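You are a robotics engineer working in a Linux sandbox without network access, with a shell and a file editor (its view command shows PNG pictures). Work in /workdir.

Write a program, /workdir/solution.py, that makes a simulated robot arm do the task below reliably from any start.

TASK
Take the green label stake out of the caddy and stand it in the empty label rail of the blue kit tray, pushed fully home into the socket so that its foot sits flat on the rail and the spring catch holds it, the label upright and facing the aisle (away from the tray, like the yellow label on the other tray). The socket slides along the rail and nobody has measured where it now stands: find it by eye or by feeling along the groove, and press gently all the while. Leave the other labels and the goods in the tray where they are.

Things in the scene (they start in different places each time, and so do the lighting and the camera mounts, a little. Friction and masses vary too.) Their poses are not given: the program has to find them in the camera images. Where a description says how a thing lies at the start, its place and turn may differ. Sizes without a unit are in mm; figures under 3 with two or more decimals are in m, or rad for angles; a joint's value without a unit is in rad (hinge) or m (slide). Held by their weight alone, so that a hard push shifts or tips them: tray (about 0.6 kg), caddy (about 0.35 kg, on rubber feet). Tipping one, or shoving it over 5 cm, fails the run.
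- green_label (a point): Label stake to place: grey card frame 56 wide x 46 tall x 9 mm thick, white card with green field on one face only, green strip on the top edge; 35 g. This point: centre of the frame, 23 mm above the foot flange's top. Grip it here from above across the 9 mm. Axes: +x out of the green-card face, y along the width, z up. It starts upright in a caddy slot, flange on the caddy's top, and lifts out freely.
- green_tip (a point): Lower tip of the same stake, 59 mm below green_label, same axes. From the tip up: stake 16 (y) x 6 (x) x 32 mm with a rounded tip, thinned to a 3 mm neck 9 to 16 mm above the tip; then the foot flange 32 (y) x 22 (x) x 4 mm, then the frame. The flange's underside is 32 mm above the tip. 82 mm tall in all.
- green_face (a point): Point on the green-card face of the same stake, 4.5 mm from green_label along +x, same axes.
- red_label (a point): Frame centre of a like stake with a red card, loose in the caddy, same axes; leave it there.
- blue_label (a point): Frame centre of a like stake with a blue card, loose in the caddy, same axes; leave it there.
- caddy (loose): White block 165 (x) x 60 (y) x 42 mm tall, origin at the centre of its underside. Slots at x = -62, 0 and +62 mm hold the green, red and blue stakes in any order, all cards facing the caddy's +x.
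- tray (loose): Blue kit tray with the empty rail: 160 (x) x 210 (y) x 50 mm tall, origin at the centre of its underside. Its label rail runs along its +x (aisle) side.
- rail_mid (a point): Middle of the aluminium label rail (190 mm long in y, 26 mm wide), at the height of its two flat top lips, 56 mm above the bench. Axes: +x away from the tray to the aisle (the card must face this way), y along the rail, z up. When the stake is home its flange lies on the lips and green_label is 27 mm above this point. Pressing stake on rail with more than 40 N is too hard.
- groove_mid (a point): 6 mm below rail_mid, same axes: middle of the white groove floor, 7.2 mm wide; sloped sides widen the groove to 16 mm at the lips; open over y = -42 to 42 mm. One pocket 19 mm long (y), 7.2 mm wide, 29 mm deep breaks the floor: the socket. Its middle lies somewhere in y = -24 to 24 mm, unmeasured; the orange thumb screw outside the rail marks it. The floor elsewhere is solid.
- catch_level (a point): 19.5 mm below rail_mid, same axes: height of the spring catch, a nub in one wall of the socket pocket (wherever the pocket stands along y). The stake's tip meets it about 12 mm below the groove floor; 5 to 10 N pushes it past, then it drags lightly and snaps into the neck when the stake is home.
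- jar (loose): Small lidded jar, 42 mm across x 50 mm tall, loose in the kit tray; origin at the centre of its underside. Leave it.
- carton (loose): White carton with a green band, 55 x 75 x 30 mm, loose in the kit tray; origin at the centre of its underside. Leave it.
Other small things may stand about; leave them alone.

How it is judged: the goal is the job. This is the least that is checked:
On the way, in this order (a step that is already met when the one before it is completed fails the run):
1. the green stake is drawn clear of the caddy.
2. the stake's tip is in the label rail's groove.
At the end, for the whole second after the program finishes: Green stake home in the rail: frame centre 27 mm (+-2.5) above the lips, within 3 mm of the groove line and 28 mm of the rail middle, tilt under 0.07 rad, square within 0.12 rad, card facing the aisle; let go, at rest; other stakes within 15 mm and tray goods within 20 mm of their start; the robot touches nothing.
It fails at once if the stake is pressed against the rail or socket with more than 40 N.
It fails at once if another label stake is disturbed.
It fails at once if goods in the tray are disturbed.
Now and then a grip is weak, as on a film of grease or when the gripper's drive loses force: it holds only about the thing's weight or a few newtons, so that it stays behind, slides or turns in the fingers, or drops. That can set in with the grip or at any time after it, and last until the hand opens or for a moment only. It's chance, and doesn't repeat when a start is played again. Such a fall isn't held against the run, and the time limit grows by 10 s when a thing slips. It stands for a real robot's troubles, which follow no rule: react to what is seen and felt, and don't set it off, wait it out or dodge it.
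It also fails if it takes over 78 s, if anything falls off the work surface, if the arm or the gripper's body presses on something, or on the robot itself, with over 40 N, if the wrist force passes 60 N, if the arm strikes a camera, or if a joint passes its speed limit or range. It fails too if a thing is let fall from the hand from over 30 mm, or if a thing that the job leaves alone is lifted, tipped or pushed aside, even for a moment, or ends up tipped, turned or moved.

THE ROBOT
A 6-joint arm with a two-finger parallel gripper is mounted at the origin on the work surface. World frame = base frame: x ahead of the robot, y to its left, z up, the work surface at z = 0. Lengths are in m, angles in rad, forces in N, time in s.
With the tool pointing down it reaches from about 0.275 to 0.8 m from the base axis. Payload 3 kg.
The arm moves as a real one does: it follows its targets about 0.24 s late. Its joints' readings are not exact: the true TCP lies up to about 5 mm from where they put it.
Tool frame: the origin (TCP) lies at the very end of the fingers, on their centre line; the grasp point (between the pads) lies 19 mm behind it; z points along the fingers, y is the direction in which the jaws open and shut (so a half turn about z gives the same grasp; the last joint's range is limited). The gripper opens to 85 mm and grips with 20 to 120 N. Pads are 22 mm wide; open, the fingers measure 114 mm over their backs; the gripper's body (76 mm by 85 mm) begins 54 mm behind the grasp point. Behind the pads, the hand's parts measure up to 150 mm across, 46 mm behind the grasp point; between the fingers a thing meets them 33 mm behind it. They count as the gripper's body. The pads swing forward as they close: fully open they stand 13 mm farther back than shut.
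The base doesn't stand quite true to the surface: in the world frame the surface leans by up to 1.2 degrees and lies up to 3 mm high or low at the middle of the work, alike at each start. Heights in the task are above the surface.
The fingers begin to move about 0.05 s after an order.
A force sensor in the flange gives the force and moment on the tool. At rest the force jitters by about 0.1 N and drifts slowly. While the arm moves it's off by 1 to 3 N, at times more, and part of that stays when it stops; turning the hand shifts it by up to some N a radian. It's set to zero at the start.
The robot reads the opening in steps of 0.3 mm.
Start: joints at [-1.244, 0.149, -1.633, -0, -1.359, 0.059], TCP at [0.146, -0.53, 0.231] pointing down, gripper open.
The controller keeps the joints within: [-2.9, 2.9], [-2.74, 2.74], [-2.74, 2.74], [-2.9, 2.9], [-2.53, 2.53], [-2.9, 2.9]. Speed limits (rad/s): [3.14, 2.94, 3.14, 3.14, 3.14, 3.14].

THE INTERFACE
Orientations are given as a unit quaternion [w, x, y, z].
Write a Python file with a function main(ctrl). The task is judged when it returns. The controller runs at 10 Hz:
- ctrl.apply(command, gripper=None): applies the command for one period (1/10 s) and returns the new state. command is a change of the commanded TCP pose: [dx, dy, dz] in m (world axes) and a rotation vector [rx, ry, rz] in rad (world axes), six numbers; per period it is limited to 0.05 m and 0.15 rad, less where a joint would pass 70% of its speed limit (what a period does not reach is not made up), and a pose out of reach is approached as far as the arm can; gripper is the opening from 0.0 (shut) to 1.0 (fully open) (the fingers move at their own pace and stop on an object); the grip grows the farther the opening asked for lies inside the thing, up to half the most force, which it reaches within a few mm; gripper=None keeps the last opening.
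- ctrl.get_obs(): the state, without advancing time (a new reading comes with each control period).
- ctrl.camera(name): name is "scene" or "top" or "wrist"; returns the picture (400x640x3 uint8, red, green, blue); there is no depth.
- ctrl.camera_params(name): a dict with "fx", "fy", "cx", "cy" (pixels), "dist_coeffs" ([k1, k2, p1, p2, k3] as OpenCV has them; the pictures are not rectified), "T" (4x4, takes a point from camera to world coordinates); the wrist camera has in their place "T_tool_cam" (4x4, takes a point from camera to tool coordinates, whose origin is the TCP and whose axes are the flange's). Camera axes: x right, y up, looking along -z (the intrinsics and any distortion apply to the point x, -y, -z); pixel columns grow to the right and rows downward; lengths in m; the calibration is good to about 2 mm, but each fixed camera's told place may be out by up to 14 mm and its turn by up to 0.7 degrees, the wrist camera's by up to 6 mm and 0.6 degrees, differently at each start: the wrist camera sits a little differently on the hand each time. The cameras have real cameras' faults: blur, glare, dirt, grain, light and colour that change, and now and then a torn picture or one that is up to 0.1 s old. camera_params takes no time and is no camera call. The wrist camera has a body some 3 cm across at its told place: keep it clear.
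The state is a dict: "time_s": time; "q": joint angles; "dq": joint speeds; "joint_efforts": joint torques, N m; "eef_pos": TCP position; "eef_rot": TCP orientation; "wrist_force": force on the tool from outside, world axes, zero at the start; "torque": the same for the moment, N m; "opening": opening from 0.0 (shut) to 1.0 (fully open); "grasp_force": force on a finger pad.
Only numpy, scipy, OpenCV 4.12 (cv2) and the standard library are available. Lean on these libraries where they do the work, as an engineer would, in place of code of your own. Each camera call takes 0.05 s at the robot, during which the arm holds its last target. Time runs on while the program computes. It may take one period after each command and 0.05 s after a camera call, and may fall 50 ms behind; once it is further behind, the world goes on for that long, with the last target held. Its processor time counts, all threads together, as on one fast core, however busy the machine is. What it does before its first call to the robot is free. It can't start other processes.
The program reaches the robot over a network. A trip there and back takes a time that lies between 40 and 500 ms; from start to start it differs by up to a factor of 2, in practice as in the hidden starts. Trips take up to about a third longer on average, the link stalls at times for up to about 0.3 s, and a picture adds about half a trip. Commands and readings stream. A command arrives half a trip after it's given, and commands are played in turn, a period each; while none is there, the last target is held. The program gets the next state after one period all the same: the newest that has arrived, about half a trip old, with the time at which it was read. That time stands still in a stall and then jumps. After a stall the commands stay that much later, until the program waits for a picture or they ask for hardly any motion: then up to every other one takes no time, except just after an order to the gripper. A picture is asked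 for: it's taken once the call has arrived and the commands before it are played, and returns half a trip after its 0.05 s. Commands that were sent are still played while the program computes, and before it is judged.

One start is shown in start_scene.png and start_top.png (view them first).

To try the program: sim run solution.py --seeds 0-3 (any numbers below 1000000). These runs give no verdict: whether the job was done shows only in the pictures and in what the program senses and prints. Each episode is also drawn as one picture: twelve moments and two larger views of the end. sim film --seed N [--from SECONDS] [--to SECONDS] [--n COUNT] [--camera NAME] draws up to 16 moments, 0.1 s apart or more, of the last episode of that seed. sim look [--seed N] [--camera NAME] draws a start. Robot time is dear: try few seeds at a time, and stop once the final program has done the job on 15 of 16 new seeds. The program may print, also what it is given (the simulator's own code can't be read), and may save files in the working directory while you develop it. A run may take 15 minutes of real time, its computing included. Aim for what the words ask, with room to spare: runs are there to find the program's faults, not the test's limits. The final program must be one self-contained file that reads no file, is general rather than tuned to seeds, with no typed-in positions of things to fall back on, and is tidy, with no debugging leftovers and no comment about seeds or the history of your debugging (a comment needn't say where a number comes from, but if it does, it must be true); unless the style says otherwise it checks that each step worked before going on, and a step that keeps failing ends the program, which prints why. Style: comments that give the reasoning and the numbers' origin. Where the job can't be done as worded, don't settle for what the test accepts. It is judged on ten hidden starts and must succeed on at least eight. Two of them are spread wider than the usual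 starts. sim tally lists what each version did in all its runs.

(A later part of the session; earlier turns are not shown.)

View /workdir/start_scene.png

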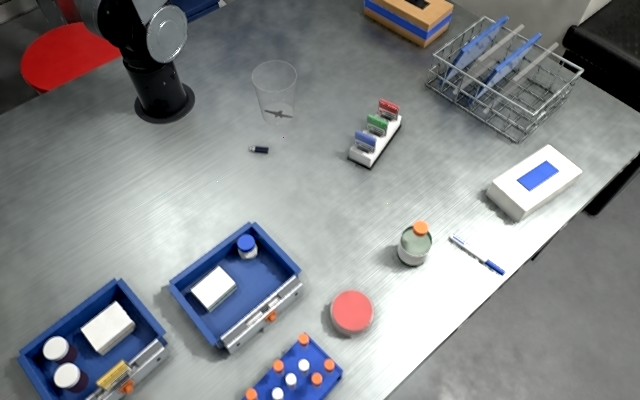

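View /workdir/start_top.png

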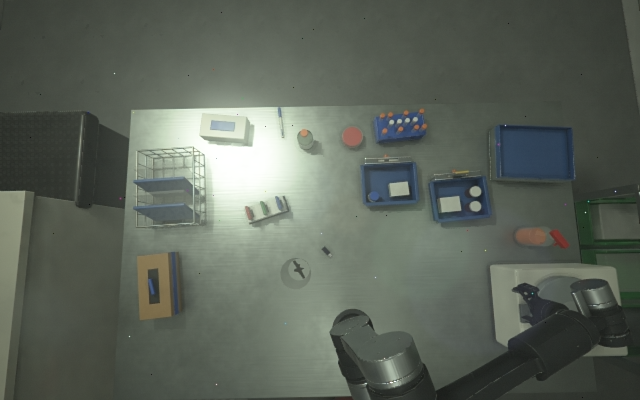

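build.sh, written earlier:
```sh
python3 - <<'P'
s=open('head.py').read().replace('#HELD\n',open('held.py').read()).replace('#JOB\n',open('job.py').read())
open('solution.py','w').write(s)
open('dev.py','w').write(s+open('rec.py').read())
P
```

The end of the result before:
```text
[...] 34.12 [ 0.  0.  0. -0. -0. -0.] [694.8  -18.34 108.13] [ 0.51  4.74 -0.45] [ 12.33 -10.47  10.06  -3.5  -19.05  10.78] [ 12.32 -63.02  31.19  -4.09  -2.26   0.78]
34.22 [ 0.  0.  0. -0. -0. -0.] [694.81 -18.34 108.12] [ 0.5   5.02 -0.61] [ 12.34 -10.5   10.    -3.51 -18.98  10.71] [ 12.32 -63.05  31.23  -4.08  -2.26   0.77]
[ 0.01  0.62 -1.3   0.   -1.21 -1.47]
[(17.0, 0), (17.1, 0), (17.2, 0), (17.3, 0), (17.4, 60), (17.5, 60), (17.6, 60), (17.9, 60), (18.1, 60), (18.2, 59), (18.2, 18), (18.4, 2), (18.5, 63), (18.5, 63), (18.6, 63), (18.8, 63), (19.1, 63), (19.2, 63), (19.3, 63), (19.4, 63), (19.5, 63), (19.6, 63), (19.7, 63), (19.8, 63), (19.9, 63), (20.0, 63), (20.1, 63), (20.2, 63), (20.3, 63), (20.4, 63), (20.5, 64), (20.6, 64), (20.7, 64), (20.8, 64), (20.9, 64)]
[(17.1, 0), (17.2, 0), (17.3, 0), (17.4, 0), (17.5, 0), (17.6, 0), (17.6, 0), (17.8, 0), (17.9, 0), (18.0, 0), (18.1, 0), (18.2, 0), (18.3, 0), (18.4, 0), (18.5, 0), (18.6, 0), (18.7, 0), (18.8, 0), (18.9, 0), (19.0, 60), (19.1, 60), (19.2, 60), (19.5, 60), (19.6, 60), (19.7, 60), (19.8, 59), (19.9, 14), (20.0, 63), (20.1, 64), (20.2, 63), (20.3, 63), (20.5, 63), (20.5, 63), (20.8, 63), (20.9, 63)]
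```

```bash
cd /workdir; cat > t7.py <<'E'
from t4 import *
import glob
def see_held(view, stake):
    near = np.sign(transform(inv(stake), view.camera[:3, 3])[1])
    slides, turns = np.meshgrid(np.arange(-8, 42, 0.25) * MM, np.arange(-0.3, 0.301, 0.005), indexing='ij')
    c,s=np.cos(turns).reshape(-1,1),np.sin(turns).reshape(-1,1)
    def step(name,xs,y,z,dy,dz):
        x,k=(a.ravel() for a in np.meshgrid(xs,np.array([0.4,1,1.6])))
        out=0
        for sg in (1,-1):
            Y=near*(y+sg*k*dy)*MM; Z=(z+sg*k*dz+23)*MM-slides.reshape(-1,1)
            P=np.stack(np.broadcast_arrays(x*MM,c*Y-s*Z,s*Y+c*Z-23*MM),-1)
            out=out+sg*view.sample(transform(stake,P),name).mean(1)
        return out.reshape(slides.shape)
    g=step('green',[0,1.5,3],26,0,-1,0); b=step('blue',[-3,-1,1],28,-46,1,0)
    sc=np.sqrt(np.maximum(g,0)*np.maximum(b,0)); i=np.unravel_index(ndimage.gaussian_filter(sc,1).argmax(),sc.shape)
    return slides[i]*1e3,turns[i],g[i],b[i]
for f in sorted(glob.glob('d/r_*'))[1:]:
    f=f[4:-4]; D=pickle.load(open(f'd/r_{f}.pkl','rb'))
    S=[s for s in D['shots'] if s[3]['opening']<.2]
    if len(S)<4: continue
    p=D['log'][0][2]['eef_pos'].copy(); out=[]; last=None;done=False
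    for d,g,o in D['log']:
        p=p+d[:3]
        if g==0 and last!=0: out.append((o['eef_pos']-p)*1e3)
        if not done and -0.002<d[2]<-1e-5 and o['time_s']>S[3][3]['time_s']: out.append((o['eef_pos']-p+d[:3])*1e3); done=True
        last=g
    D,L,M,B=replay(f); s=S[2]
    t=__import__('time').process_time()
    r=see_held(View(s[1],L,s[2]@M),s[2]@inv(GRASP))
    print(f,*out,'%.2f %.3f g %.2f b %.2f'%r,'zero %.1f'%(1e3*see_slide(View(S[0][1],L,S[0][2]@M),S[0][2]@inv(GRASP))),'%.2f'%(__import__('time').process_time()-t))
E
python3 t7.py
```

```text
22702946 [ 0.28 -0.19  1.06] [ 0.1  -0.24  0.57] 1.50 -0.010 g 0.19 b 0.14 zero 1.8 0.18
22702980 [ 0.1  -0.16  0.98] [ 0.04 -0.32  0.61] 2.50 0.005 g 0.24 b 0.11 zero 1.8 0.19
22703033 [ 0.13 -0.19  1.11] [ 0.04 -0.33  0.58] 0.25 -0.020 g 0.19 b 0.05 zero 1.6 0.18
22703220 [ 0.15 -0.16  1.07] [ 0.1  -0.21  0.59] -0.75 -0.030 g 0.15 b 0.05 zero 1.2 0.18
22706512 [ 0.14 -0.18  0.94] [ 0.03 -0.24  0.58] -1.50 -0.010 g 0.20 b 0.08 zero -1.2 0.17
22706636 [ 0.17 -0.16  1.  ] [ 0.11 -0.23  0.6 ] 3.00 0.005 g 0.16 b 0.09 zero -0.2 0.17
22734552 [ 0.25 -0.24  1.2 ] [ 0.09 -0.3   0.69] 1.50 -0.020 g 0.20 b 0.07 zero 2.8 0.16
22734805 [ 0.24 -0.19  1.06] [ 0.03 -0.44  0.62] 1.50 -0.005 g 0.17 b 0.09 zero 1.6 0.16
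22735132 [ 0.24 -0.18  1.22] [ 0.08 -0.24  0.54] -2.50 -0.005 g 0.21 b 0.12 zero -2.6 0.17
22735236 [ 0.17 -0.19  1.03] [ 0.06 -0.34  0.59] 1.50 -0.005 g 0.22 b 0.12 zero 1.8 0.17
22741182 [ 0.25 -0.21  1.18] [ 0.08 -0.2   0.58] 0.50 -0.010 g 0.19 b 0.09 zero 1.2 0.17
22753601 [ 0.11 -0.19  1.1 ] [0.09 0.06 0.55] -0.50 -0.005 g 0.15 b 0.06 zero 0.2 0.16
22759788 [ 0.24 -0.15  1.06] [ 0.11 -0.44  0.59] 2.75 0.045 g 0.09 b 0.11 zero 1.2 0.16
22759935 [ 0.16 -0.16  1.02] [ 0.05 -0.57  0.6 ] 1.00 -0.005 g 0.22 b 0.11 zero 1.0 0.17
22760234 [ 0.22 -0.15  0.98] [ 0.06 -0.41  0.55] -1.00 -0.015 g 0.19 b 0.07 zero -0.0 0.17
22760513 [ 0.16 -0.19  1.07] [ 0.06 -0.14  0.55] 0.00 -0.020 g 0.13 b 0.07 zero 1.4 0.17
22765814 [ 0.22 -0.16  0.98] [ 0.08 -0.46  0.65] -1.00 0.000 g 0.21 b 0.13 zero -1.2 0.18
22766052 [ 0.12 -0.14  1.03] [-0.01 -0.52  0.65] 3.00 0.025 g 0.20 b 0.09 zero -0.8 0.16
22766251 [ 0.17 -0.21  0.94] [ 0.08 -0.36  0.6 ] 0.50 0.005 g 0.23 b 0.09 zero -0.2 0.17
```

```bash
cd /workdir; python3 - <<'E'
s=open('head.py').read()
a=s.index("    def settle(self):"); b=s.index("    def set_jaws")
s=s[:a]+'''    def miss(self, goal):
        """The distance to a pose, a turn counting as the way it moves the card's side edge."""
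        off = inv(goal) @ self.tool
        return max(np.linalg.norm(off[:3, 3]), 28 * MM * np.linalg.norm(rotvec_of(off)))

    def settle(self):
        """Wait for the arm, which lags its target, to come to rest."""
        for i in range(25):
            self.step()
            # Standing still far from the target may only mean that the readings are late.
            if np.abs(self.obs["dq"]).max() < 0.02 and i >= (2 if self.miss(self.target) < 3 * MM else 12):
                return

    def go(self, goal, within=12 * MM, **how):
        """Move to a pose in free space, come to rest and check that the arm is there."""
        self.move(goal, **how)
        for _ in range(3):
            self.settle()
            if self.miss(goal) < within:
                return
            # Friction holds the joints against moves of up to about 10 mm (measured), so a small
            # correction would do nothing: count from where the arm is and take a new run-up.
            self.target = self.tool
            self.move(shift(15 * MM, 15 * MM, 25 * MM) @ goal)
            self.move(goal, speed=0.1)
        raise Failure(f"the arm does not reach {goal[:3, 3].round(3)}")

'''+s[b:]
s=s.replace('''        self.mount = np.array(self.lens["T_tool_cam"])
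''','''        self.mount = np.array(self.lens["T_tool_cam"])
        self.weakest = 0.0          # the least grip force read since it was last reset
''')
s=s.replace('''change, gripper), target
''','''change, gripper), target
        self.weakest = min(self.weakest, self.obs["grasp_force"])
''')
s=s.replace('''Bar = namedtuple("Bar", "centre axis width length channel sign")''','''Bar = namedtuple("Bar", "centre axis width length channel sign slack", defaults=[1.2 * MM])''')
s=s.replace("its middle is found to about 0.1 mm.","its middle is found to about 0.1 mm. Its width may be off by the slack.")
s=s.replace('''    step, slack, margin = 0.2 * MM, 6, 8        # slack: steps that an edge may be off its width
''','''    step, margin = 0.2 * MM, 8
''').replace("half, play = round(bar.width / 2 / step), round(reach / step)","half, play, slack = (round(size / step) for size in (bar.width / 2, reach, bar.slack))")
s=s.replace('''    bars += [Bar(np.array([STRIP_X + x * MM, 0, 0]), 1, STRIP_LENGTH, 1.5 * MM, "green", 1) for x in (-1, 1)]
''','''    # The wide slack allows for a stake that stands higher than guessed and so looks longer.
    bars += [Bar(np.array([STRIP_X + x * MM, 0, 0]), 1, STRIP_LENGTH, 1.5 * MM, "green", 1, 6 * MM)
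             for x in (-1, 1)]
''')
s=s.replace('''def mark_at(view, T, point, seen, along):
    pixel, other = view.pixels(transform(T, [seen, seen + along * MM]))
    du, dv = (other - pixel) / np.linalg.norm(other - pixel)
    return Mark(np.asarray(point), pixel, np.array([-dv, du]))


''','').replace('''    return mark_at(view, T, bar.centre, bar.centre + across * np.mean(edges), along)
''','''    seen = bar.centre + across * np.mean(edges)
    pixel, other = view.pixels(transform(T, [seen, seen + along * MM]))
    du, dv = (other - pixel) / np.linalg.norm(other - pixel)
    return Mark(bar.centre, pixel, np.array([-dv, du]))
''')
s=s.replace('''SLOT_PITCH =''','''HALF_FRAME = 23 * MM             # from the top edge down to the card frame's centre
SLOT_PITCH =''').replace("HALF_FRAME = 23 * MM             #","HALF_FRAME = 23 * MM            #")
open('head.py','w').write(s)
E
cat > held.py <<'E'
def slipped(slide, lean):
    """A slip between the pads, in the stake frame: a slide down, a turn about the frame's centre."""
    return pose((0, 0, -HALF_FRAME - slide), (lean, 0, 0)) @ shift(z=HALF_FRAME)


def see_slip(view, stake, leans=(0.0,)):
    """The slide and lean by which the gripped stake is off the given pose, or None if unseen.

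    The strip's end nearer the camera stays in sight beside the fingers and moves over a pixel for
    each mm of slide. To tell a lean from a slide takes the frame's lower corner as well, which
    shows only against the blue of the tray.
    """
    near = np.sign(transform(inv(stake), view.camera[:3, 3])[1])
    slides, leans = np.meshgrid(np.arange(-12, 42, 0.25) * MM, leans, indexing="ij")
    cos, sin = np.cos(leans).reshape(-1, 1), np.sin(leans).reshape(-1, 1)

    def step(name, xs, y, z):
        """The rise of a colour outwards across an edge at (y, z) from the frame's centre."""
        x, dy = (a.ravel() for a in np.meshgrid(xs, np.array([0.4, 1.0, 1.6]) * MM))
        sides = []
        for ys in (near * (y + dy), near * (y - dy)):
            points = np.broadcast_arrays(x, cos * ys - sin * z,
                                         sin * ys + cos * z - HALF_FRAME - slides.reshape(-1, 1))
            sides.append(view.sample(transform(stake, np.stack(points, -1)), name).mean(1))
        return ndimage.gaussian_filter1d((sides[0] - sides[1]).reshape(slides.shape), 2, axis=0)

    score = -step("green", STRIP_X + np.array([-1.5, 0, 1.5]) * MM, STRIP_LENGTH / 2, HALF_FRAME)
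    if leans.shape[1] > 1:
        corner = step("blue", np.array([-3, -1, 1]) * MM, 28 * MM, -HALF_FRAME)
        score = np.sqrt(np.maximum(score, 0) * np.maximum(corner, 0))
    best = np.unravel_index(score.argmax(), score.shape)
    return (slides[best], leans[best]) if score[best] > 0.04 else None

E
python3 - <<'E'
s=open('/workdir/job.py').read()
a=s.index("    def read_slide"); 
s=s[:a]+'''    def read_slip(self, leans=(0.0,)):
        for _ in range(2):
            view = self.arm.look()
            if found := see_slip(view, view.tool @ self.gripped, leans):
                return found
        return None

    def check_hold(self):
        """Update the stake's seat in the fingers; returns whether it is still as it was gripped."""
        found = self.read_slip()
        if self.lost():
            raise Slipped("the stake is gone from the fingers")
        firm = self.arm.weakest > FIRM_GRIP
        # Glare can hide the strip. The grip force then has to speak alone, and every approach
        # that follows is guarded by force.
        if found is None or self.slide_zero is None:
            return firm
        slide = found[0] - self.slide_zero - self.lean_slide
        if abs(slide) < 1.2 * MM:               # the reading scatters by up to 0.8 mm (measured)
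            slide = 0.0
        else:
            self.arm.say(f"the stake has slid {slide / MM:.1f} mm in the fingers")
        self.slide = slide
        return firm and slide == 0

    def check_lean(self):
        """Measure slide and lean together, with the tray's blue behind the frame's lower corner."""
        arm = self.arm
        # The camera looks past the card from one side; from the tray's side, blue is farther in.
        from_aisle = (inv(self.rail) @ arm.target @ arm.mount)[0, 3] > 0
        arm.move(self.tool_for_tip(self.rail, (-12 * MM if from_aisle else -45 * MM, 0, HOVER)), stop=self.lost)
        arm.settle()
        plain, found = self.read_slip(), self.read_slip(np.arange(-0.3, 0.301, 0.0075))
        if plain and found:
            self.slide, self.lean = found[0] - (self.slide_zero or 0.0), found[1]
            self.lean_slide = plain[0] - found[0]
            arm.say(f"it hangs {self.slide / MM:.1f} mm low and leans {self.lean:.3f} rad")

    # ------------------------------------------------------------ handling

    def tip_height(self, frame):
        return (inv(frame) @ self.arm.tool @ self.held @ TIP)[2, 3]

    def tool_for_tip(self, frame, tip):
        """The tool pose that holds the stake square to the frame, with its tip at a point of it."""
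        return frame @ pose(tip) @ inv(TIP) @ inv(self.held)

    def lost(self):
        return self.arm.opening < 5 * MM

    def take_as_gripped(self, gripped):
        self.gripped = gripped
        self.slide = self.lean = self.lean_slide = 0.0

    def reach_down(self, stake):
        """Bring the half-open jaws down astride the frame of a standing stake."""
        arm, goal = self.arm, stake @ self.grasp
        arm.go(shift(z=54 * MM) @ goal, within=2 * MM, gripper=AJAR)
        arm.move(goal, speed=0.1)
        arm.settle()
        if arm.miss(goal) > 4 * MM:
            raise Failure("the fingers do not get down to the stake")

    def grip(self):
        arm = self.arm
        for _ in range(3):
            self.reach_down(self.stake)
            arm.set_jaws(0.0)
            # On the 9 mm frame the jaws read 8.4 mm (measured).
            if 6 * MM < arm.opening < 11 * MM and arm.obs["grasp_force"] > FIRM_GRIP:
                # The pads centre and square the card; along them it stays where it stood.
                x, _, z = (inv(arm.tool) @ self.stake)[:3, 3]
                self.take_as_gripped(shift(x, 0, z + GRASP[2, 3] * -1) @ inv(self.grasp))
                arm.weakest = arm.obs["grasp_force"]
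                found = self.read_slip()
                self.slide_zero = found[0] if found else None
                return
            arm.say(f"poor grip: {arm.opening / MM:.1f} mm, {arm.obs['grasp_force']:.0f} N")
            if arm.opening >= 11 * MM:          # too deep: the fingers' ends are on the flange
                self.stake = self.stake @ shift(z=3 * MM)
            self.let_go()
        raise Failure("the jaws do not get a firm grip on the stake")

    def let_go(self):
        self.arm.set_jaws(AJAR)
        self.arm.move(shift(z=55 * MM) @ self.arm.target, speed=0.15)

    def draw(self):
        """Lift the stake part of the way; if the grip gives, set it back while the slot guides it."""
        arm, seated = self.arm, self.arm.target
        lift = 22 * MM                          # leaves 10 mm of the stake in the slot
        arm.move(shift(z=lift) @ seated, speed=0.06)
        arm.settle()
        if not self.check_hold():
            arm.move(shift(z=np.clip(self.slide + 3 * MM, 3 * MM, lift)) @ seated, speed=0.06)
            arm.settle()
            raise Slipped("the grip gave as the stake was drawn")

    def carry(self):
        """Bring the stake over the socket."""
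        arm = self.arm
        # The tip passes 25 mm above the other stakes, which leaves room for a slide on the way.
        if arm.move(self.tool_for_tip(self.stake, (0, 0, 25 * MM)), speed=0.2, stop=self.lost):
            arm.move(self.tool_for_tip(self.rail, (0, 0, HOVER)), stop=self.lost)
        if not self.check_hold():
            self.check_lean()

    def press(self, start, force):
        """Lower the tip from a point of the rail frame until it bears the force or gets no deeper.

        The arm yields about 1 mm per 10 N (measured) and its readings come some 0.4 s after the
        command. So the target never leads the measured pose by much more than the force calls
        for: however late the readings are, the push stays well below the 40 N allowed.
        """
        arm, tip = self.arm, np.array(start, float)
        # Even a stake that slides up to the fingers' ends is home before this depth.
        deepest = -HOME_DEPTH - FLANGE_GAP - self.slide - 3 * MM
        heights, last_time, extra = [], None, 0.0
        for _ in range(250):
            if arm.obs["time_s"] != last_time:  # in a stall of the link, hold still
                last_time = arm.obs["time_s"]
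                load = (arm.obs["wrist_force"] - self.force_zero) @ self.rail[:3, 2]
                heights.append(self.tip_height(self.rail))
                stuck = len(heights) > 5 and heights[-6] - heights[-1] < 0.25 * MM
                if (stuck and (load > 0.8 * force or extra > 2 * MM)) or heights[-1] < deepest or self.lost():
                    break
                # The joints' friction takes about 1 mm of the lead, and more when they have stuck.
                extra = extra + 0.1 * MM if stuck else 0.0
                lead = (1.1 + force / 10) * MM + extra
                tip[2] = max(tip[2] - np.clip(0.05 * (force - load), -0.5, 0.6) * MM, heights[-1] - lead)
            arm.step(self.tool_for_tip(self.rail, tip))
        arm.say(f"pressed the tip to {heights[-1] / MM:.1f} mm with {load:.1f} N")
        # Take the lead back, or the hand would drop by it when the jaws open.
        arm.step(self.tool_for_tip(self.rail, (*tip[:2], heights[-1] - 0.5 * MM)))

    def zero_force(self):
        """The sensor's zero shifts with every move, so take it anew at rest before each contact."""
        readings = []
        for _ in range(3):
            self.arm.step()
            readings.append(self.arm.obs["wrist_force"])
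        self.force_zero = np.mean(readings, axis=0)

    def insert(self):
        """Press the tip down where the socket was seen, or feel beside that until it enters."""
        arm = self.arm
        # The tip drops in from about 2 mm off the socket's middle, hence the 4 mm steps.
        for y in np.array([0, 4, -4, 8, -8, 12, -12]) * MM:
            arm.go(self.tool_for_tip(self.rail, (0, y, 4 * MM)), within=1.5 * MM, speed=0.12)
            self.check_hold()
            self.zero_force()
            self.press((0, y, self.tip_height(self.rail)), PUSH)
            self.check_hold()
            height = self.tip_height(self.rail)
            if height < -2 * FLOOR_DEPTH:
                if height > -HOME_DEPTH + 5 * MM:
                    self.press((0, y, height), HARD_PUSH)
                return
            # Back off widely, since the joints do not follow small moves.
            arm.move(self.tool_for_tip(self.rail, (0, y, 25 * MM)), speed=0.1)
            arm.move(self.tool_for_tip(self.rail, (0, y + 25 * MM, 25 * MM)))
        raise Failure("the tip does not find the socket")

    def tamp(self):
        """Push a stake that stands high in the socket home by its flange.

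        The jaws only guide the frame, so the socket is free to set a leaning stake upright.
        """
        arm = self.arm
        height = (inv(self.home) @ self.stake)[2, 3]
        self.reach_down(self.home @ shift(z=height + 5 * MM))
        arm.set_jaws(11 * MM / FULL_OPENING)
        self.take_as_gripped(inv(self.grasp))
        self.slide = -FLANGE_GAP
        self.zero_force()
        self.press((0, 0, self.tip_height(self.rail)), HARD_PUSH)

    def at_socket(self, T):
        return np.linalg.norm((inv(self.rail) @ T)[:2, 3]) < 30 * MM

    def run(self):
        arm = self.arm
        try:
            self.survey()
        except Failure as failure:
            arm.say(f"{failure}; looking again")
            arm.go(pointing_down([*arm.target[:2, 3], 0.25], yaw_of(arm.target)))
            self.survey()

        for _ in range(5):
            try:
                if self.at_socket(self.stake):
                    self.tamp()
                else:
                    self.grip()
                    self.draw()
                    self.carry()
                    self.insert()
            except Slipped as slip:
                arm.say(slip)
            place = self.home if self.at_socket(arm.target) else self.stake
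            self.let_go()
            self.stake = self.find_standing(place)
            if self.stake is None:
                raise Failure("the stake has fallen and stands neither in the caddy nor in the socket")
            if self.at_socket(self.stake):
                off = (inv(self.home) @ self.stake)[:3, 3]
                arm.say(f"the stake's top is {(off / MM).round(1)} mm from home")
                # The catch snaps only in the last 3 mm (measured); the views are good to 2 mm.
                if off[2] < 2.5 * MM:
                    arm.say("done")
                    return
        raise Failure("the stake is not home after five tries")


def main(ctrl):
    job = Job(ctrl)
    try:
        job.run()
    except Failure as failure:
        job.arm.say(f"stopped: {failure}")
'''
s=s.replace("shift(x, 0, z + GRASP[2, 3] * -1) @ inv(self.grasp)","shift(x, 0, z - GRASP[2, 3]) @ inv(self.grasp)")
a=s.index("        self.held = None"); b=s.index("    @property")
s=s[:a]+'''        self.gripped = None         # the stake in the tool frame when the jaws had closed
        self.slide = self.lean = 0.0    # its slip in the fingers since then
        self.slide_zero = None      # the slide that the camera reads on the fresh grip
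        self.lean_slide = 0.0       # the part of the slide it reads that is really the lean
        self.force_zero = np.zeros(3)

    @property
    def held(self):
        return self.gripped @ slipped(self.slide, self.lean)

'''+s[b:]
s=s.replace('''class Job:
''','''FIRM_GRIP = 45          # the shut jaws press with 60 N; a failing grip reads far less (measured)
PUSH = 14               # the catch takes 5 to 10 N
HARD_PUSH = 20          # for a stiff catch: half of what is allowed
HOVER = 55 * MM         # the tip above the lips on arrival: clear even after the longest slide


class Job:
''')
open('/workdir/job.py','w').write(s)
s=open('/workdir/head.py').read()
s=s.replace('''TIP = shift''','''FLANGE_GAP = 4 * MM
TIP = shift''')
open('/workdir/head.py','w').write(s)
E
sh build.sh; sim run dev.py --seeds 16; sim run dev.py --seeds 23-27
```

```text
seed 16: ran (38.83 s, 0.5 s of it while the program computed)
  peaks (forces smoothed over 0.04 s; joint_speed as a share of its limit): {'wrist_N': 21.26, 'joint_speed': 0.43}
  printed:
     15.6 s  socket at [ 0.6939 -0.0258  0.06  ], yaw -0.096; stake at [0.4542 0.35   0.0936], yaw -0.924; misfit 0.08 mm
     33.4 s  pressed the tip to -31.4 mm with 21.5 N
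     37.4 s  the stake's top is [ 0.5 -0.3 -0.9] mm from home
     37.4 s  done
    d/r_22804079.pkl
seed 16 drawn, picture: /workdir/pics/film_26_16.png
1 run
seed 23: ran (38.09 s, 0.38 s of it while the program computed)
  peaks (forces smoothed over 0.04 s; joint_speed as a share of its limit): {'wrist_N': 23.1, 'joint_speed': 0.54}
  printed:
     13.5 s  socket at [ 0.5185 -0.0043  0.0594], yaw -0.240; stake at [0.5392 0.1508 0.0954], yaw -1.473; misfit 0.29 mm
     33.0 s  pressed the tip to -30.7 mm with 23.6 N
     36.7 s  the stake's top is [ 0.7 -1.   1.2] mm from home
     36.7 s  done
    d/r_22810461.pkl
seed 24: ran (41.03 s, 0.34 s of it while the program computed)
  peaks (forces smoothed over 0.04 s; joint_speed as a share of its limit): {'wrist_N': 19.65, 'joint_speed': 0.6}
  printed:
     15.6 s  socket at [ 0.5186 -0.2047  0.0619], yaw 0.001; stake at [0.48   0.1956 0.0929], yaw -2.310; misfit 0.16 mm
     35.7 s  pressed the tip to -32.8 mm with 19.5 N
     39.6 s  the stake's top is [ 1.5  0.3 -1.5] mm from home
     39.6 s  done
    d/r_22811229.pkl
seed 25: ran (36.11 s, 0.34 s of it while the program computed)
  peaks (forces smoothed over 0.04 s; joint_speed as a share of its limit): {'wrist_N': 27.86, 'joint_speed': 0.56}
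  printed:
     14.0 s  socket at [ 0.487  -0.1837  0.0622], yaw -0.075; stake at [0.5193 0.109  0.096 ], yaw -1.343; misfit 0.08 mm
     30.8 s  pressed the tip to -31.4 mm with 27.5 N
     34.7 s  the stake's top is [ 0.3  0.4 -0.6] mm from home
     34.7 s  done
    d/r_22810167.pkl
seed 26: ran (37.38 s, 0.42 s of it while the program computed)
  peaks (forces smoothed over 0.04 s; joint_speed as a share of its limit): {'wrist_N': 4.52, 'joint_speed': 0.52}
  printed:
      8.8 s  the wrist camera does not make out the rail; looking again
     23.7 s  socket at [ 0.6158 -0.1413  0.0609], yaw 0.122; stake at [0.5717 0.2668 0.0929], yaw -1.776; misfit 0.43 mm
     36.0 s  stopped: the arm does not reach [ 0.616 -0.141  0.106]
    d/r_22810459.pkl
seed 27: ran (37.44 s, 0.29 s of it while the program computed)
  peaks (forces smoothed over 0.04 s; joint_speed as a share of its limit): {'wrist_N': 17.55, 'joint_speed': 0.55}
  printed:
     14.1 s  socket at [ 0.6014 -0.1888  0.0619], yaw -0.112; stake at [0.6257 0.2169 0.0925], yaw -1.875; misfit 0.34 mm
     32.2 s  pressed the tip to -33.1 mm with 18.0 N
     36.0 s  the stake's top is [ 1.3  0.3 -1.5] mm from home
     36.0 s  done
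    d/r_22816485.pkl
seed 23 drawn, picture: /workdir/pics/film_31_23.png
seed 24 drawn, picture: /workdir/pics/film_31_24.png
seed 25 drawn, picture: /workdir/pics/film_31_25.png
seed 26 drawn, picture: /workdir/pics/film_31_26.png
seed 27 drawn, picture: /workdir/pics/film_31_27.png
5 run
```

```bash
cd /workdir; python3 - <<'E'
import pickle,cv2,numpy as np
np.set_printoptions(precision=2,suppress=True,linewidth=220)
D=pickle.load(open('d/r_22810167.pkl','rb'))
p=D['log'][0][2]['eef_pos'].copy()
for d,g,o in D['log']:
    p+=d[:3];t=o['time_s']
    if 29.4<t<31.5: print('%.2f'%t,p*1e3,(o['eef_pos']-p)*1e3,o['wrist_force'])
D=pickle.load(open('d/r_22810459.pkl','rb'))
p=D['log'][0][2]['eef_pos'].copy()
for d,g,o in D['log']:
    p+=d[:3];t=o['time_s']
    if 29.5<t: print('%.2f'%t,p*1e3,(o['eef_pos']-p)*1e3,d[3:]*1e3,o['wrist_force'],o['dq'])
ims=[s[1] for s in D['shots'][2:11]]
cv2.imwrite('m1.png',np.vstack([np.hstack(ims[i:i+3]) for i in range(0,len(ims),3)])[...,::-1])
E
```

View /workdir/m1.png

```text
29.42 [ 486.84 -182.99   73.74] [ 0.06 -0.22  2.67] [ 2.23 -0.04  2.27]
29.52 [ 486.84 -182.98   73.14] [ 0.03 -0.16  2.55] [ 2.08 -0.18  2.07]
29.61 [ 486.84 -182.98   72.54] [-0.06 -0.18  2.58] [1.89 0.29 1.39]
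29.73 [ 486.84 -182.98   71.94] [-0.3  -0.11  2.29] [ 1.53 -0.07 -0.24]
29.82 [ 486.84 -182.98   71.34] [-0.37 -0.08  2.28] [ 1.26 -0.31  0.32]
29.91 [ 486.84 -182.98   70.74] [-0.47 -0.06  2.41] [-0.14  0.16  0.88]
30.03 [ 486.84 -182.98   70.14] [-0.32 -0.14  2.42] [-0.69  0.16  1.18]
30.12 [ 486.84 -182.98   69.54] [-0.3  -0.09  2.48] [-0.92  0.54  1.85]
30.23 [ 486.84 -182.98   68.94] [-0.13 -0.14  2.97] [-1.85  2.76 10.66]
30.33 [ 486.84 -182.98   68.73] [ 0.05 -0.19  3.07] [-2.2   3.57 16.19]
30.42 [ 486.84 -182.98   68.8 ] [ 0.18 -0.2   2.91] [-2.36  4.9  21.09]
30.52 [ 486.84 -182.98   69.11] [ 0.33 -0.24  2.48] [-2.74  5.5  26.46]
30.63 [ 486.84 -182.98   69.61] [ 0.36 -0.29  1.92] [-2.99  5.4  28.27]
30.72 [ 486.84 -182.98   70.11] [ 0.34 -0.27  1.43] [-2.91  5.39 28.23]
30.82 [ 486.84 -182.98   70.61] [ 0.38 -0.28  0.98] [-3.01  5.24 28.29]
30.93 [ 486.84 -182.98   69.58] [ 0.39 -0.29  2.03] [-2.55  5.56 28.29]
31.24 [ 486.84 -182.98   69.58] [ 0.38 -0.3   1.99] [-2.94  5.51 28.47]
31.34 [ 486.84 -182.98   69.58] [ 0.36 -0.31  1.52] [0.94 0.31 2.76]
31.45 [ 486.84 -182.98   69.58] [ 0.14 -0.24  0.55] [-0.47  0.61  1.35]
29.56 [587.76 117.83 157.95] [-6.48 77.89  4.89] [ -0.24  -0.1  122.6 ] [-0.76  0.23 -0.08] [-0.31 -0.11 -0.14 -0.    0.04 -1.23]
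29.66 [590.67  90.55 157.82] [-6.83 84.03  4.9 ] [ -0.23  -0.13 126.88] [ 0.77  0.02 -1.22] [-0.36 -0.1  -0.13 -0.    0.03 -1.39]
29.75 [593.64  62.81 157.68] [-7.34 90.21  5.06] [ -0.22  -0.16 129.02] [ 0.    1.56 -0.73] [-0.4  -0.09 -0.11 -0.    0.03 -1.51]
29.75 [596.6   35.08 157.55] [-10.31 117.95   5.2 ] [ -0.19  -0.19 129.02] [ 0.    1.56 -0.73] [-0.4  -0.09 -0.11 -0.    0.03 -1.51]
29.75 [599.52   7.8  157.41] [-13.22 145.23   5.33] [ -0.17  -0.21 126.88] [ 0.    1.56 -0.73] [-0.4  -0.09 -0.11 -0.    0.03 -1.51]
30.06 [602.34 -18.56 157.28] [-8.21 98.43  5.19] [ -0.13  -0.22 122.6 ] [-0.53  0.2  -0.48] [-0.24 -0.02 -0.03  0.    0.01 -0.82]
30.16 [605.01 -43.54 157.16] [ -9.68 110.58   5.31] [ -0.1   -0.22 116.19] [-1.03  0.68 -1.17] [-0.24 -0.   -0.01  0.    0.   -0.99]
30.26 [607.48 -66.68 157.05] [-10.39 116.45   5.44] [ -0.07  -0.22 107.63] [ 0.67  1.29 -0.71] [-0.34 -0.   -0.    0.    0.   -1.31]
30.36 [609.71 -87.52 156.95] [-11.17 114.65   5.49] [-0.04 -0.2  96.94] [ 0.23  0.87 -0.45] [-0.4  -0.    0.    0.    0.   -1.49]
30.46 [ 611.64 -105.6   156.86] [-11.92 107.86   5.96] [-0.02 -0.18 84.11] [0.31 2.22 0.82] [-0.42  0.02  0.05  0.   -0.   -1.54]
30.56 [ 613.23 -120.47  156.79] [-10.3   97.84   6.93] [-0.01 -0.15 69.14] [0.07 0.91 0.37] [-0.41  0.08  0.12 -0.    0.   -1.51]
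30.66 [ 614.43 -131.66  156.74] [-8.14 84.93  7.08] [ 0.   -0.11 52.04] [-0.34  0.75 -1.87] [-0.38  0.11  0.13  0.   -0.   -1.42]
30.76 [ 615.18 -138.7   156.7 ] [-5.79 69.51  7.01] [ 0.   -0.07 32.79] [ 0.11  0.32 -0.91] [-0.35  0.11  0.14 -0.   -0.   -1.3 ]
30.86 [ 615.44 -141.16  156.69] [-3.9  51.82  6.98] [ 0.   -0.02 11.4 ] [-1.07 -0.68 -2.  ] [-0.3   0.12  0.14  0.   -0.04 -1.14]
31.29 [ 615.45 -141.16  153.86] [0.3  2.45 9.28] [-0. -0.  0.] [-0.51  0.75 -0.91] [-0.05  0.03  0.04 -0.   -0.01 -0.21]
31.39 [ 615.48 -141.15  146.58] [ 0.31  0.34 15.02] [-0. -0.  0.] [-0.65  0.41 -0.58] [-0.02  0.05  0.01  0.    0.   -0.1 ]
31.49 [ 615.52 -141.15  136.62] [-0.4  -0.35 21.93] [ 0. -0.  0.] [-0.65  0.75 -0.41] [-0.01  0.06  0.   -0.    0.   -0.04]
31.59 [ 615.56 -141.15  125.76] [-0.08 -0.64 28.99] [-0. -0.  0.] [-1.05 -0.12 -1.12] [-0.    0.06  0.   -0.    0.13 -0.02]
31.69 [ 615.6  -141.14  115.8 ] [ 2.82 -1.31 32.95] [-0. -0.  0.] [-0.04  0.22  0.47] [-0.    0.08 -0.08  0.    0.17 -0.01]
31.79 [ 615.63 -141.14  108.51] [ 1.77 -1.22 29.44] [-0. -0.  0.] [0.15 0.38 0.18] [-0.    0.1  -0.12  0.    0.18 -0.01]
31.88 [ 615.64 -141.14  105.69] [ 0.66 -1.13 21.89] [-0. -0.  0.] [-0.13  0.83 -0.3 ] [-0.    0.1  -0.1   0.    0.17 -0.  ]
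31.99 [ 615.64 -141.14  105.69] [ 0.2  -0.54 11.83] [-0. -0.  0.] [-0.26  1.6  -1.05] [ 0.    0.07 -0.06  0.02  0.13  0.  ]
32.09 [ 615.64 -141.14  105.69] [ 0.   -0.43  5.76] [-0. -0.  0.] [-0.81  0.2  -0.96] [ 0.    0.04 -0.03 -0.    0.07 -0.  ]
32.19 [ 615.64 -141.14  105.69] [ 0.02 -0.42  2.9 ] [-0. -0.  0.] [-0.58  0.27 -1.2 ] [ 0.    0.01 -0.01  0.    0.04  0.  ]
32.30 [ 615.64 -141.14  105.69] [ 0.13 -0.46  1.73] [-0. -0.  0.] [-0.45  0.67 -0.82] [-0.    0.01 -0.01  0.    0.01  0.  ]
32.38 [ 617.96 -138.72  109.33] [-2.1  -2.92 -2.25] [-0.07 -0.04 -0.05] [-0.67  0.36 -0.27] [ 0.   -0.   -0.    0.    0.01  0.  ]
32.49 [ 623.06 -133.41  117.33] [ -7.23  -8.19 -10.54] [-0.16 -0.09 -0.11] [-0.77  0.33 -0.36] [ 0.  0.  0. -0.  0. -0.]
32.58 [ 628.16 -128.1   125.34] [-12.38 -13.49 -18.74] [-0.16 -0.09 -0.11] [-0.99  0.77 -0.12] [-0.  0. -0. -0. -0.  0.]
32.69 [ 630.48 -125.68  128.98] [-14.09 -15.32 -20.67] [-0.07 -0.04 -0.05] [-1.72  0.38 -1.25] [ 0.03  0.01  0.13  0.01 -0.15  0.07]
32.79 [ 628.92 -127.24  126.38] [ -8.19 -10.22 -10.67] [-0. -0. -0.] [-0.91  1.14 -1.52] [ 0.09  0.01  0.19  0.   -0.15  0.08]
32.89 [ 625.2  -130.96  120.18] [ 0.98 -1.63  2.68] [-0. -0. -0.] [-0.78  0.15 -0.97] [ 0.07  0.01  0.12 -0.   -0.09  0.05]
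32.99 [ 620.76 -135.4   112.78] [ 7.51  5.89 12.75] [-0. -0. -0.] [-0.51  0.31 -0.14] [ 0.03  0.    0.   -0.   -0.01  0.01]
33.09 [ 617.04 -139.12  106.58] [11.3   9.91 18.93] [-0.  0. -0.] [-0.67 -0.03  0.02] [ 0. -0. -0. -0.  0. -0.]
33.19 [ 615.48 -140.68  103.98] [11.29 11.7  18.07] [-0. -0. -0.] [-0.64  0.47 -0.29] [ 0.    0.   -0.14  0.    0.15 -0.06]
33.29 [ 615.48 -140.68  103.98] [ 7.5   9.94 10.37] [ 0. -0. -0.] [-0.07  0.04 -0.45] [-0.06 -0.   -0.16 -0.    0.13 -0.06]
33.39 [ 615.48 -140.68  103.98] [3.29 6.28 4.29] [ 0. -0. -0.] [-0.48  0.89 -1.36] [-0.06  0.   -0.1   0.    0.08 -0.04]
33.48 [ 615.48 -140.68  103.98] [1.36 3.45 1.41] [ 0. -0. -0.] [-0.63  1.09 -0.53] [-0.04  0.   -0.04 -0.    0.05 -0.02]
33.59 [ 615.48 -140.68  103.98] [ 0.46  1.54 -0.01] [ 0. -0. -0.] [-0.    0.36 -0.44] [-0.02 -0.   -0.02 -0.    0.02 -0.01]
33.70 [ 615.48 -140.68  103.98] [ 0.05  0.66 -0.6 ] [ 0. -0. -0.] [ 0.1   0.52 -0.09] [-0.01  0.   -0.01 -0.    0.01 -0.  ]
33.79 [ 617.84 -138.51  108.25] [-2.53 -1.82 -5.2 ] [-0.31 -0.38  0.09] [-0.19  0.34 -0.19] [-0.    0.   -0.01  0.    0.01 -0.  ]
33.89 [ 623.02 -133.74  117.64] [ -7.76  -6.67 -14.7 ] [-0.69 -0.83  0.2 ] [ 0.12  0.49 -0.02] [ 0.  0.  0.  0. -0. -0.]
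33.99 [ 628.21 -128.97  127.04] [-12.98 -11.47 -24.08] [-0.69 -0.83  0.2 ] [-0.08  0.45 -0.58] [-0. -0. -0. -0.  0.  0.]
34.09 [ 630.57 -126.8   131.31] [-14.72 -13.6  -25.13] [-0.31 -0.38  0.09] [-0.46  0.12 -1.57] [ 0.02 -0.02  0.14  0.   -0.17  0.07]
34.19 [ 629.01 -128.36  128.71] [ -8.41  -9.17 -13.13] [ 0. -0. -0.] [-0.94 -0.13 -0.92] [ 0.08 -0.01  0.2   0.   -0.16  0.07]
34.29 [ 625.29 -132.08  122.51] [ 1.   -0.97  1.62] [ 0. -0. -0.] [-0.74  0.58 -0.4 ] [ 0.07 -0.    0.13 -0.   -0.1   0.05]
34.39 [ 620.85 -136.52  115.11] [ 7.53  6.1  12.36] [ 0. -0.  0.] [-0.25  0.56 -0.82] [ 0.02 -0.01  0.   -0.03 -0.01  0.  ]
34.49 [ 617.13 -140.24  108.91] [11.3   9.71 18.84] [ 0. -0. -0.] [-0.27  0.3  -0.62] [-0.   -0.01  0.    0.    0.   -0.  ]
34.59 [ 615.57 -141.8   106.31] [11.37 11.47 18.7 ] [ 0. -0. -0.] [-0.98  0.67 -0.17] [-0.   -0.01 -0.14 -0.    0.15 -0.06]
34.70 [ 615.57 -141.8   106.31] [ 7.38  9.35 10.99] [ 0. -0. -0.] [-0.37  0.66 -0.27] [-0.07 -0.01 -0.16  0.    0.12 -0.06]
34.79 [ 615.57 -141.8   106.31] [3.64 5.98 5.71] [ 0. -0. -0.] [ 0.04 -0.58 -0.45] [-0.06 -0.   -0.1   0.    0.08 -0.04]
34.89 [ 615.57 -141.8   106.31] [1.66 2.96 2.81] [ 0. -0. -0.] [-0.6   0.67 -0.8 ] [-0.04 -0.   -0.04 -0.    0.05 -0.02]
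34.98 [ 615.57 -141.8   106.31] [0.91 1.3  1.79] [ 0. -0. -0.] [-1.01  0.4  -1.07] [-0.02 -0.   -0.02  0.    0.02 -0.01]
35.09 [ 615.57 -141.8   106.31] [0.57 0.38 1.27] [ 0. -0. -0.] [-0.96  0.05 -0.51] [-0.01 -0.   -0.01  0.    0.01 -0.  ]
35.19 [ 617.83 -139.41  109.93] [-1.91 -2.33 -2.62] [ 0.19  0.43 -0.06] [-0.42  0.1  -0.73] [-0.   -0.   -0.   -0.    0.01 -0.01]
35.29 [ 622.8  -134.16  117.87] [ -6.96  -7.68 -10.71] [ 0.42  0.94 -0.13] [-0.61  0.41 -0.5 ] [-0.  0. -0.  0. -0.  0.]
35.39 [ 627.78 -128.9   125.82] [-11.96 -12.89 -18.69] [ 0.42  0.94 -0.13] [-0.75  0.12 -0.59] [-0. -0. -0.  0. -0.  0.]
35.49 [ 630.04 -126.52  129.44] [-13.7  -15.22 -19.73] [ 0.19  0.43 -0.06] [-1.13 -0.77 -0.6 ] [ 0.03 -0.    0.14  0.   -0.17  0.07]
35.59 [ 628.48 -128.08  126.84] [ -7.54 -10.52  -8.44] [ 0. -0. -0.] [ 0.18  0.24 -1.15] [ 0.09 -0.    0.2  -0.   -0.16  0.08]
35.69 [ 624.76 -131.8   120.64] [ 1.77 -2.19  5.9 ] [ 0. -0. -0.] [ 0.1  -0.14 -0.55] [ 0.08 -0.    0.13 -0.   -0.1   0.05]
35.79 [ 620.32 -136.24  113.24] [ 8.4   5.24 16.42] [-0. -0.  0.] [-0.35  0.05 -0.53] [ 0.03 -0.    0.01  0.   -0.01  0.01]
35.89 [ 616.6  -139.96  107.04] [12.    9.31 22.07] [ 0.  0. -0.] [-1.33  0.55 -1.01] [-0.    0.02 -0.   -0.    0.    0.  ]
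35.99 [ 615.04 -141.52  104.44] [11.81 11.11 20.52] [-0. -0.  0.] [-0.35 -0.05  0.26] [ 0.    0.01 -0.14  0.    0.15 -0.06]
```

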